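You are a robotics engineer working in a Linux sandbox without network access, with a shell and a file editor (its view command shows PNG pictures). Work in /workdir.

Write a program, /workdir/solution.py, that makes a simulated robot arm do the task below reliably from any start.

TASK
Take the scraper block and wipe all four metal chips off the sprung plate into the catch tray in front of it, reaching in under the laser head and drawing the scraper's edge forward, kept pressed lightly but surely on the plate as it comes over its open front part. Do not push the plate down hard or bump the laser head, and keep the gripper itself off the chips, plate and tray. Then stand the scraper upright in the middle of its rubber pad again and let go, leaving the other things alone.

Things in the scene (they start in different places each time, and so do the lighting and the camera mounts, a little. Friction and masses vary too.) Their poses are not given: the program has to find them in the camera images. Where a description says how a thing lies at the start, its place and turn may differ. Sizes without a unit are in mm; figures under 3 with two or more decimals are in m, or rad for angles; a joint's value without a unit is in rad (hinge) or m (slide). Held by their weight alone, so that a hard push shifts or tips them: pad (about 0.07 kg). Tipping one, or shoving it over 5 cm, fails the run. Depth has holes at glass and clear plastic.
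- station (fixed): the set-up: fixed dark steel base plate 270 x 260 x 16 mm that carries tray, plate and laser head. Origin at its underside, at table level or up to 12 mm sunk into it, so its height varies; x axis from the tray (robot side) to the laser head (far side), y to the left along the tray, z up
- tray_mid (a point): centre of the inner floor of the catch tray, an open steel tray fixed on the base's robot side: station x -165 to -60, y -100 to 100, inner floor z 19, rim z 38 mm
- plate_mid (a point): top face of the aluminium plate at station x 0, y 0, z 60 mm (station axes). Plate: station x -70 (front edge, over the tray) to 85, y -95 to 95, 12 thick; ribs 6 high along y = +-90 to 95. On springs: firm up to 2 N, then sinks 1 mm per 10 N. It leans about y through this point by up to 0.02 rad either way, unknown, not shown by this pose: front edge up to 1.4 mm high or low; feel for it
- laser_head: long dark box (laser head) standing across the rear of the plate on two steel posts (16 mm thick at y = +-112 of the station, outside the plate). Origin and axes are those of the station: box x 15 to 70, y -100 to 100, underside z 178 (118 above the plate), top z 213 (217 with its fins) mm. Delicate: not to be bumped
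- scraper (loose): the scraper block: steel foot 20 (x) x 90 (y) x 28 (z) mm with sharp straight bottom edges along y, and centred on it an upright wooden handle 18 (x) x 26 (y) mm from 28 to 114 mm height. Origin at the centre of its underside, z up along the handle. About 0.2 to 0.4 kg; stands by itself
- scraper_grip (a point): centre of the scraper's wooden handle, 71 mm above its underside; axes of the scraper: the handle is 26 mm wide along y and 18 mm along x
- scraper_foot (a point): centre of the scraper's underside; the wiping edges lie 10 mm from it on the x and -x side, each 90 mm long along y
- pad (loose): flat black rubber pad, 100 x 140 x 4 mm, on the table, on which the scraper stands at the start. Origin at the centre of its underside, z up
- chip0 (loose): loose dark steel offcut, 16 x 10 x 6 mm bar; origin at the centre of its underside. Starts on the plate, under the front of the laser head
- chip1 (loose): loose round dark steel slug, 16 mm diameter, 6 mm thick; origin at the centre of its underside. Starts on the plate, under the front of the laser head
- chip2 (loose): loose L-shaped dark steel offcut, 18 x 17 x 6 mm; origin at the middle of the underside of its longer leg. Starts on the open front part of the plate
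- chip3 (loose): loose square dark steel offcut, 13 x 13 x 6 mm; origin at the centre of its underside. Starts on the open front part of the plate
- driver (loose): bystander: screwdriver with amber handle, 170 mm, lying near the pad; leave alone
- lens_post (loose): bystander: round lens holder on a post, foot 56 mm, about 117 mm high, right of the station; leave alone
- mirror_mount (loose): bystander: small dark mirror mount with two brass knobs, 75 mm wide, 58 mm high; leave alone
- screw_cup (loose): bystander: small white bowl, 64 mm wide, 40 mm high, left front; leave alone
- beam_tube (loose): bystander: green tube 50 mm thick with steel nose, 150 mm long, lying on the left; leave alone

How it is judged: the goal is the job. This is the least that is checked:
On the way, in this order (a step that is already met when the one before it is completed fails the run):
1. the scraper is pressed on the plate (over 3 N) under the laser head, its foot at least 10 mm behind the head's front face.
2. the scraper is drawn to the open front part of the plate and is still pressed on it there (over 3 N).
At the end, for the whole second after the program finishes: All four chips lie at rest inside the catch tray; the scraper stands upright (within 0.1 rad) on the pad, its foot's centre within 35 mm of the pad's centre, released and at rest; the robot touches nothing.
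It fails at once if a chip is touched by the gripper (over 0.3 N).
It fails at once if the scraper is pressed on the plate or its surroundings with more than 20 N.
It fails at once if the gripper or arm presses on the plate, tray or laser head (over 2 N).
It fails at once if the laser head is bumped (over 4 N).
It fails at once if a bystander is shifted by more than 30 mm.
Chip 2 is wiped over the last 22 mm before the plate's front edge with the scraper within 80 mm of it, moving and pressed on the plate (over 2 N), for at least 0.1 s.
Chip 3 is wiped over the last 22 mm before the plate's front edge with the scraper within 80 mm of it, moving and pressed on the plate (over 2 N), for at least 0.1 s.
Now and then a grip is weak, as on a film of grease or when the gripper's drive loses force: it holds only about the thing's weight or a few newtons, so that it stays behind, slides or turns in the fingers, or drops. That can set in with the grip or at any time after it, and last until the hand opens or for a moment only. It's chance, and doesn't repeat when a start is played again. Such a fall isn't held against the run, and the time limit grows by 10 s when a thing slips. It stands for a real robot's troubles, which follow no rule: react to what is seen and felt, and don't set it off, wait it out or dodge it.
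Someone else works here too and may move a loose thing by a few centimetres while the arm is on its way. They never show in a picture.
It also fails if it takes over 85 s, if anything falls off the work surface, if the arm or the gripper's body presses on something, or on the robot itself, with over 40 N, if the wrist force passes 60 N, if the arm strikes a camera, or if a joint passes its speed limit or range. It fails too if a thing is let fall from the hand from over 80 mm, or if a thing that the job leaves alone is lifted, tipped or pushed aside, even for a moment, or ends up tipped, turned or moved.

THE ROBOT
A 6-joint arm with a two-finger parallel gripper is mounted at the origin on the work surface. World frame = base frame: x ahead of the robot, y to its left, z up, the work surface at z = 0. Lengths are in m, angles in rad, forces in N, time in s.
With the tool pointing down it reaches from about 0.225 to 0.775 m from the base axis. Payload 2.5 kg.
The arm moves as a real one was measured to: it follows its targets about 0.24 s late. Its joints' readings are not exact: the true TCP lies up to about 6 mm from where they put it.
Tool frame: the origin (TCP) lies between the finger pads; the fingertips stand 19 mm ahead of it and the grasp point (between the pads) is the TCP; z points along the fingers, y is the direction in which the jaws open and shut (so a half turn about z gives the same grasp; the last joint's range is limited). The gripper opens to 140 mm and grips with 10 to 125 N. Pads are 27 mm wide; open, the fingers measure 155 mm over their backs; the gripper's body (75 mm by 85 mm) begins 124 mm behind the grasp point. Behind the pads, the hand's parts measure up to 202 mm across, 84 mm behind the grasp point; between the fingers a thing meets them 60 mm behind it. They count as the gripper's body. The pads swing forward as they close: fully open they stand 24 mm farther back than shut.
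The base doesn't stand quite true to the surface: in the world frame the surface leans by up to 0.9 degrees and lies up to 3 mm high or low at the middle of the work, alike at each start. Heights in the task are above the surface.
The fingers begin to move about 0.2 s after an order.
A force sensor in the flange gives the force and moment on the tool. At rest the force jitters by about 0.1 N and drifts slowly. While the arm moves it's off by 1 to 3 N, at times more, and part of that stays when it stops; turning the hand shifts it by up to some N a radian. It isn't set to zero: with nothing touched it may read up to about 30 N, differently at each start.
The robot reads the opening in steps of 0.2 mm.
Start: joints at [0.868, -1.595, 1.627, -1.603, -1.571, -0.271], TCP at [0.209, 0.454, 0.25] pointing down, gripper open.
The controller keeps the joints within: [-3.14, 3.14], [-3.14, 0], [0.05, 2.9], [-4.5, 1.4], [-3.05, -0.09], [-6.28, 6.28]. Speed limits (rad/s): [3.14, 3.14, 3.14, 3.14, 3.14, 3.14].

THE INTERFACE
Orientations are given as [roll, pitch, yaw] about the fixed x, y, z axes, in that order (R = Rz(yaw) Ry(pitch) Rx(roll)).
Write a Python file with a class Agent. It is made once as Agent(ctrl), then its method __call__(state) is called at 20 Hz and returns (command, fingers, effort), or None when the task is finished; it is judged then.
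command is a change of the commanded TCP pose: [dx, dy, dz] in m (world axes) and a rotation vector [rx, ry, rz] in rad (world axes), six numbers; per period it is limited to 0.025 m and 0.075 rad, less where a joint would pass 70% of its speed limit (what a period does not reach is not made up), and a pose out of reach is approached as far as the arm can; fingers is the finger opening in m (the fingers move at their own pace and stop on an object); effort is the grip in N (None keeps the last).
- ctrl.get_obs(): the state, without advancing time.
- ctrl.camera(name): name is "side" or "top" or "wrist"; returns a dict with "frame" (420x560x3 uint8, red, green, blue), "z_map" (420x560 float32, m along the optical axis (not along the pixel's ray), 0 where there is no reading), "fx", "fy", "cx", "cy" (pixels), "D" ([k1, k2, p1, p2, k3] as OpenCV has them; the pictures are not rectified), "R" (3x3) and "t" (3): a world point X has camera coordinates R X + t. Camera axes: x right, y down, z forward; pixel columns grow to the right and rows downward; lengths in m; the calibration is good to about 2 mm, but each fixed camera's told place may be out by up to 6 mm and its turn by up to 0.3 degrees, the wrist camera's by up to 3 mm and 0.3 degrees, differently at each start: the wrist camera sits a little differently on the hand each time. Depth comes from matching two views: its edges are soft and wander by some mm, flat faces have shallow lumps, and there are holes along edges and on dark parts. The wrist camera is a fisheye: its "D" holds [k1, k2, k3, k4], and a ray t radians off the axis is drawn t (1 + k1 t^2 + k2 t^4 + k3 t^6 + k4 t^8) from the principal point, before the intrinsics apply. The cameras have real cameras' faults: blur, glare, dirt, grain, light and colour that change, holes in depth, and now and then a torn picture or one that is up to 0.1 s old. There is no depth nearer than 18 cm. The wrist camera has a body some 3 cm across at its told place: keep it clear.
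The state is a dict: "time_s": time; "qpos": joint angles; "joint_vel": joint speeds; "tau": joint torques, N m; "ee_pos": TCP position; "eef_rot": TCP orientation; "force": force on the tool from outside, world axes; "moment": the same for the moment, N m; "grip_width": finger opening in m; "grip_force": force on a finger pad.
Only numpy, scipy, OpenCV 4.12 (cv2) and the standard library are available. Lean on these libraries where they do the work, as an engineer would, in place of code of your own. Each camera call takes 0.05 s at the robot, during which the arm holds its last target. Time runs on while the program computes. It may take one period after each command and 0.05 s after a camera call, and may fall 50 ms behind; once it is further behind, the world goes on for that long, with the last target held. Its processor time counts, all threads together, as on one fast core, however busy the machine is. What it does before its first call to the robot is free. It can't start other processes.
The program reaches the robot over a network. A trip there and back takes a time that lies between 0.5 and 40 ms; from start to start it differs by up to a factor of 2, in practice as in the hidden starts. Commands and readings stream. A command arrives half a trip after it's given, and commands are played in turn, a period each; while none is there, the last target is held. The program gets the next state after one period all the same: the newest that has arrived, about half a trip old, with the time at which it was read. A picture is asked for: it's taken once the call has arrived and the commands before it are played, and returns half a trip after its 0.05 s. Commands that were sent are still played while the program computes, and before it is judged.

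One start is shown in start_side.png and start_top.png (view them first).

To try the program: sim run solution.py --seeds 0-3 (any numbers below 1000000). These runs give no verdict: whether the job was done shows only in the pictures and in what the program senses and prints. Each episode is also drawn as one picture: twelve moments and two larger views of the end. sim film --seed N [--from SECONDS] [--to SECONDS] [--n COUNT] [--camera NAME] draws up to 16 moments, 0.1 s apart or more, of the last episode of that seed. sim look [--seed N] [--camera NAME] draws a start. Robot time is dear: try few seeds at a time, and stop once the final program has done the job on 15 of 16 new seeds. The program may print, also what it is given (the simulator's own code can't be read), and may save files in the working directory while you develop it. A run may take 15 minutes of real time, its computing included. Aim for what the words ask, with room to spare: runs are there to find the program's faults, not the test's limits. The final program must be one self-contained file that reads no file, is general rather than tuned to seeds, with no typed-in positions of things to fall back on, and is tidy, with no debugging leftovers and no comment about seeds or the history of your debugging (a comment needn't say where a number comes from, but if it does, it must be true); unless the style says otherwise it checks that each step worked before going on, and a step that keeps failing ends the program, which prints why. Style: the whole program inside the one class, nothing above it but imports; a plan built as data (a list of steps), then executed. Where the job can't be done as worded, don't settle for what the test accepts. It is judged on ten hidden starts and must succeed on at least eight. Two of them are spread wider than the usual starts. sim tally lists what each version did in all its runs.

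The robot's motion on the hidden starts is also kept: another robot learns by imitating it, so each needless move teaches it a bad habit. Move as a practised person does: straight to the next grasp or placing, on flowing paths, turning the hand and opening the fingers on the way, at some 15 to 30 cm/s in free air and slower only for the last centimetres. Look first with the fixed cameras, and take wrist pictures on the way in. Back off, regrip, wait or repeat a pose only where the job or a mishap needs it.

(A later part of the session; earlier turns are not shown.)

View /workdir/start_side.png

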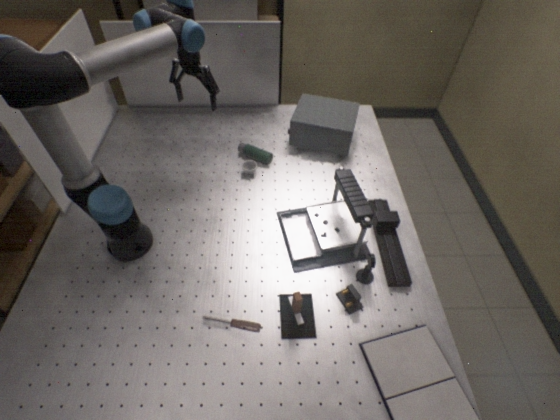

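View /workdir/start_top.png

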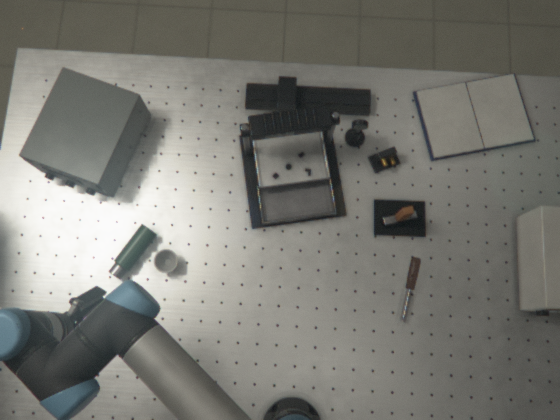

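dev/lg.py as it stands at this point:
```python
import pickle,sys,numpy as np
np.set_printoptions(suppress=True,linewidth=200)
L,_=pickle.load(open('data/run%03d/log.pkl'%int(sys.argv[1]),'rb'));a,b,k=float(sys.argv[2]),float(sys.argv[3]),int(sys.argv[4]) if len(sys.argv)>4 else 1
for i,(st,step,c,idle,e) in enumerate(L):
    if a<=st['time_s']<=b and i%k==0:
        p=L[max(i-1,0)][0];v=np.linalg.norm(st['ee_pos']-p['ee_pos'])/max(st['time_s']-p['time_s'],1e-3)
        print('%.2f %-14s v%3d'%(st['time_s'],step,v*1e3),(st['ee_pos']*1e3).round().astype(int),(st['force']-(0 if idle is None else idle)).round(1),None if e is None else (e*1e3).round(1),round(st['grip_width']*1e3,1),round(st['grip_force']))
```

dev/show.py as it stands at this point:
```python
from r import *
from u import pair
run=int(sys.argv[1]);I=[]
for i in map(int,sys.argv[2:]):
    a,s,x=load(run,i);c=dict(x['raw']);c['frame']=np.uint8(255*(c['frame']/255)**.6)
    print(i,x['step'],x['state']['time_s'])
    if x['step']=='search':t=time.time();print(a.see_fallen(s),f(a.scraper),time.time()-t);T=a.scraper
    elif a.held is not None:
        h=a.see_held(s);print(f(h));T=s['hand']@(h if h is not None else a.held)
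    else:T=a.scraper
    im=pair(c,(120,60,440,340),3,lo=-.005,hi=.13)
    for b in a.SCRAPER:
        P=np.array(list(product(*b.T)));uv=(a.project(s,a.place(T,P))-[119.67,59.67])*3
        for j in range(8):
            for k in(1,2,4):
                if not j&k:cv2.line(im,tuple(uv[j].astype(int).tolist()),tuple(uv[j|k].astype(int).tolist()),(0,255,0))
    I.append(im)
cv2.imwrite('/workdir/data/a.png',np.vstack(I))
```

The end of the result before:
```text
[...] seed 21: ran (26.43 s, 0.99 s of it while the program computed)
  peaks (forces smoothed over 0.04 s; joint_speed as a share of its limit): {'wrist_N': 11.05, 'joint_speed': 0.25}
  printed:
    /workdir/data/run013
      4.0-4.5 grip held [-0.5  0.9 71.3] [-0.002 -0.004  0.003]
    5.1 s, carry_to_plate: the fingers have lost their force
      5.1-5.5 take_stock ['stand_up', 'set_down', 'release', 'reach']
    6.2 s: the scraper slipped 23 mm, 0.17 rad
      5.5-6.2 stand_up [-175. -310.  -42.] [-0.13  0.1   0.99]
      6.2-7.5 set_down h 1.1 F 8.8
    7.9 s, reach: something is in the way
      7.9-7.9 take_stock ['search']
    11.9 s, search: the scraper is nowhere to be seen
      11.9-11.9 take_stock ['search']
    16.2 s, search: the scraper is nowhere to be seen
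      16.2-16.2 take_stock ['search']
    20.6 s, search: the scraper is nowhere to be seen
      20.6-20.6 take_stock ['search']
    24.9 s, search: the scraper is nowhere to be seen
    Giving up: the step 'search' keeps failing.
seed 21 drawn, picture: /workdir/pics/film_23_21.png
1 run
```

```bash
cd /workdir; python dev/lg.py 13 4.3 8.2; sim film --seed 21 --from 4.5 --to 9 --n 16 --camera side; python - <<'E'
import pickle,glob
for f in sorted(glob.glob('/workdir/data/run013/s*')):x=pickle.load(open(f,'rb'));print(f[-7:-4],x['step'],end='; ')
E
python dev/show.py 13 9 11
```

View /workdir/data/a.png

```text
4.33 grip           v  6 [ 442 -123   80] [-3.6 -0.2  0.1] None 49.7 0
4.38 grip           v  5 [ 442 -123   80] [-3.5  0.3  0.8] None 37.3 0
4.42 grip           v  6 [ 442 -123   80] [1.  4.8 0.5] None 25.3 38
4.47 grip           v  6 [ 442 -123   80] [-4.2  1.5  8.2] None 24.4 107
4.53 lift           v  0 [ 442 -123   80] [-4.5  1.8  9.8] [-194.9 -306.2  -45.4] 24.4 107
4.63 lift           v  0 [ 442 -123   80] [-4.4  1.3  9.3] [-194.8 -306.2  -45.5] 24.4 109
4.68 lift           v  0 [ 442 -123   80] [-3.9  1.4  2. ] [-194.8 -306.2  -45.5] 25.1 59
4.73 lift           v  6 [ 442 -123   80] [-3.4  0.9  0.3] [-195.1 -306.1  -45.7] 25.8 10
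4.78 lift           v  4 [ 441 -123   80] [-3.2  1.1 -1. ] [-195.3 -306.   -45.6] 26.0 6
4.83 lift           v 10 [ 441 -123   80] [-2.9  0.6 -1.2] [-195.4 -305.9  -45.1] 26.0 5
4.88 lift           v 18 [ 441 -123   81] [-2.8  1.3 -1.1] [-195.4 -305.9  -44.2] 26.0 5
4.93 lift           v 26 [ 441 -123   83] [-3.9  1.7 -0.9] [-195.5 -305.9  -42.8] 26.0 5
4.98 lift           v 36 [ 441 -123   84] [-3.6  1.4 -0.8] [-195.5 -305.9  -41. ] 26.0 4
5.03 lift           v 45 [ 441 -123   87] [-3.1  1.1 -1.1] [-195.5 -305.9  -38.7] 26.0 4
5.08 take_stock     v 53 [ 441 -123   89] [-2.8  1.4 -1.1] [-194.7 -305.6  -35.5] 26.0 4
5.20 take_stock     v 57 [ 442 -123   96] [-3.5  1.  -0.9] [-194.6 -305.6  -28.8] 25.8 5
5.25 take_stock     v 42 [ 442 -123   98] [-3.4  1.7 -0.1] [-194.5 -305.7  -26.7] 25.8 5
5.30 take_stock     v 13 [ 442 -123   99] [-3.3  1.7 -0.4] [-194.5 -305.7  -26. ] 25.8 5
5.35 take_stock     v  4 [ 442 -123   99] [-3.3  0.8 -0.1] [-194.5 -305.7  -26.2] 25.8 5
5.40 take_stock     v  8 [ 442 -123   98] [-4.   1.3  0.2] [-194.6 -305.6  -26.7] 25.8 5
5.45 stand_up       v  8 [ 442 -123   98] [-3.8  1.   0.4] [-194.6 -303.6  -27.2] 25.8 5
5.56 stand_up       v  5 [ 441 -123   97] [-3.4  1.   0.3] [-194.6 -303.6  -27.8] 25.8 5
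5.61 stand_up       v  3 [ 441 -123   97] [-3.1  1.7  0. ] [-194.6 -303.6  -27.9] 25.8 5
5.66 stand_up       v  2 [ 441 -123   97] [-3.2  1.4  0.1] [-194.7 -303.6  -28.1] 25.8 5
5.71 stand_up       v  2 [ 441 -123   97] [-3.4  1.1 -0.3] [-194.8 -303.6  -28.1] 25.8 5
5.76 stand_up       v  5 [ 441 -122   97] [-2.6  0.7 -0.9] [-195.1 -303.6  -28.2] 25.8 5
5.81 stand_up       v  9 [ 441 -122   97] [-3.2 -0.4  0.2] [-195.4 -303.5  -28.2] 25.8 5
5.86 stand_up       v 14 [ 440 -121   97] [-2.5 -0.2 -0.1] [-196.  -303.4  -28.2] 25.8 5
5.91 stand_up       v 19 [ 440 -121   97] [-3.8  0.1 -0.1] [-196.7 -303.2  -28.1] 25.8 5
5.96 stand_up       v 24 [ 439 -120   97] [-4.8 -1.   0.2] [-197.7 -303.   -28.1] 25.8 5
6.01 stand_up       v 26 [ 438 -119   97] [-3.  -0.7 -0.1] [-198.7 -302.8  -28. ] 25.8 5
6.06 stand_up       v 27 [ 438 -117   97] [-4.2 -1.1 -0.8] [-199.7 -302.6  -27.9] 25.8 6
6.11 stand_up       v 27 [ 437 -116   97] [-4.5 -0.9  0.2] [-200.7 -302.4  -27.8] 25.8 6
6.16 stand_up       v 25 [ 436 -115   97] [-4.7 -0.9 -0.3] [-201.6 -302.2  -27.7] 25.8 6
6.21 set_down       v 22 [ 435 -114   98] [-4.2 -0.8 -0. ] [-185.2 -308.8  -43.3] 25.8 5
6.32 set_down       v 15 [ 434 -113   98] [-4.3 -1.8 -0.5] [-186.  -308.   -43.1] 25.8 5
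6.37 set_down       v 10 [ 434 -113   98] [-2.8 -1.3 -0.9] [-186.3 -307.7  -43.1] 25.8 5
6.42 set_down       v  8 [ 434 -112   98] [-3.7 -1.1 -1.1] [-186.7 -307.5  -43.1] 25.8 5
6.47 set_down       v  6 [ 434 -112   98] [-4.  -1.6 -0.4] [-187.2 -307.2  -43. ] 25.8 5
6.52 set_down       v  6 [ 433 -112   98] [-3.2 -1.1 -0.6] [-188.1 -306.9  -43.1] 25.8 5
6.57 set_down       v  6 [ 433 -112   98] [-3.5 -0.5 -1.4] [-189.2 -306.5  -43.1] 25.8 5
6.62 set_down       v  7 [ 433 -112   98] [-3.8 -1.3 -0.9] [-190.7 -306.   -43. ] 25.8 5
6.67 set_down       v  7 [ 432 -112   98] [-2.1 -0.4  0.1] [-192.2 -305.5  -42.9] 23.2 107
6.72 set_down       v 11 [ 432 -112   98] [-3.3 -0.2 -1.4] [-194.2 -304.7  -42.9] 23.2 107
6.77 set_down       v 11 [ 431 -112   98] [-3.8  0.3 -2.7] [-196.4 -304.1  -42.9] 23.2 107
6.82 set_down       v 10 [ 431 -112   99] [-3.4  0.1 -2.7] [-198.3 -303.5  -42.9] 23.2 107
6.87 set_down       v  8 [ 430 -112   99] [-2.9  0.8 -3. ] [-200.  -303.   -42.7] 23.2 107
6.92 set_down       v  6 [ 430 -112   99] [-0.1  0.7 -0.9] [-201.3 -302.6  -42.6] 23.2 107
6.97 set_down       v  5 [ 430 -112   99] [ 0.1  0.5 -1.1] [-202.2 -302.3  -42.4] 23.2 107
7.02 set_down       v  4 [ 430 -112   99] [ 0.1  0.7 -0.4] [-203.  -302.   -42.3] 23.2 107
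7.07 set_down       v  2 [ 430 -112   99] [ 0.2 -0.6 -1. ] [-203.4 -301.9  -42.3] 23.2 107
7.12 set_down       v  5 [ 429 -112   99] [ 0.8 -0.1 -0.5] [-203.8 -301.7  -42.5] 23.2 107
7.17 set_down       v  5 [ 429 -112   99] [ 0.9  0.8 -0.4] [-204.1 -301.7  -42.8] 23.2 107
7.22 set_down       v  6 [ 429 -112   98] [ 0.3  0.8 -0.2] [-204.2 -301.6  -43.1] 23.2 107
7.27 set_down       v  5 [ 429 -112   98] [ 0.6  0.4 -1.3] [-204.4 -301.5  -43.4] 23.2 107
7.32 set_down       v  5 [ 429 -112   98] [ 1.   0.4 -1.6] [-204.4 -301.5  -43.7] 23.2 107
7.37 set_down       v  4 [ 429 -112   97] [0.3 1.2 2.7] [-204.4 -301.5  -43.9] 23.2 108
7.42 set_down       v  2 [ 429 -112   97] [0.4 1.5 6.9] [-204.3 -301.5  -44. ] 23.2 108
7.47 release        v  2 [ 429 -112   97] [-0.2  1.8 10.7] None 23.2 109
7.52 release        v  1 [ 430 -112   97] [-0.9  2.4 13.2] None 23.2 109
7.57 release        v  0 [ 429 -112   97] [-1.   1.9 11.1] None 23.2 109
7.62 release        v  1 [ 429 -112   97] [-0.6  1.7  8.8] None 23.2 109
7.67 release        v  1 [ 429 -112   97] [-0.2  1.6  7.1] None 23.2 108
7.72 release        v  3 [ 429 -112   97] [-0.   0.4  1.5] None 31.1 0
7.77 reach          v  0 [ 429 -112   97] [0.4 0.3 2.1] None 43.5 0
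7.88 search         v  0 [ 429 -112   97] [0.3 0.6 1.5] None 55.0 0
7.93 search         v  0 [ 429 -112   97] [0.4 0.6 1.6] None 55.0 0
7.98 search         v  2 [ 429 -112   97] [-0.2  0.8  1. ] None 55.0 0
8.03 search         v  2 [ 429 -112   97] [-0.1  0.3  1.2] None 55.0 0
8.08 search         v 11 [ 429 -112   98] [-0.1  0.6  0.8] None 63.0 0
8.13 search         v 21 [ 430 -112   99] [-1.6  0.9  0.7] None 59.5 0
8.18 search         v 34 [ 430 -112  101] [-0.2  1.   0.6] None 49.0 0
picture: /workdir/pics/part_0_21.png
s00 survey; s01 survey; s02 reach; s03 reach; s04 reach; s05 grip; s06 lift; s07 take_stock; s08 stand_up; s09 reach; s10 search; s11 search; s12 search; s13 search; s14 search; s15 search; s16 search; s17 search; s18 search; s19 search; s20 search; s21 search; s22 end; 9 reach 7.7667
11 search 10.4917
False [ 443.9 -116.9    8.8][-0.017  0.002 -0.115] 0.253955602645874
```

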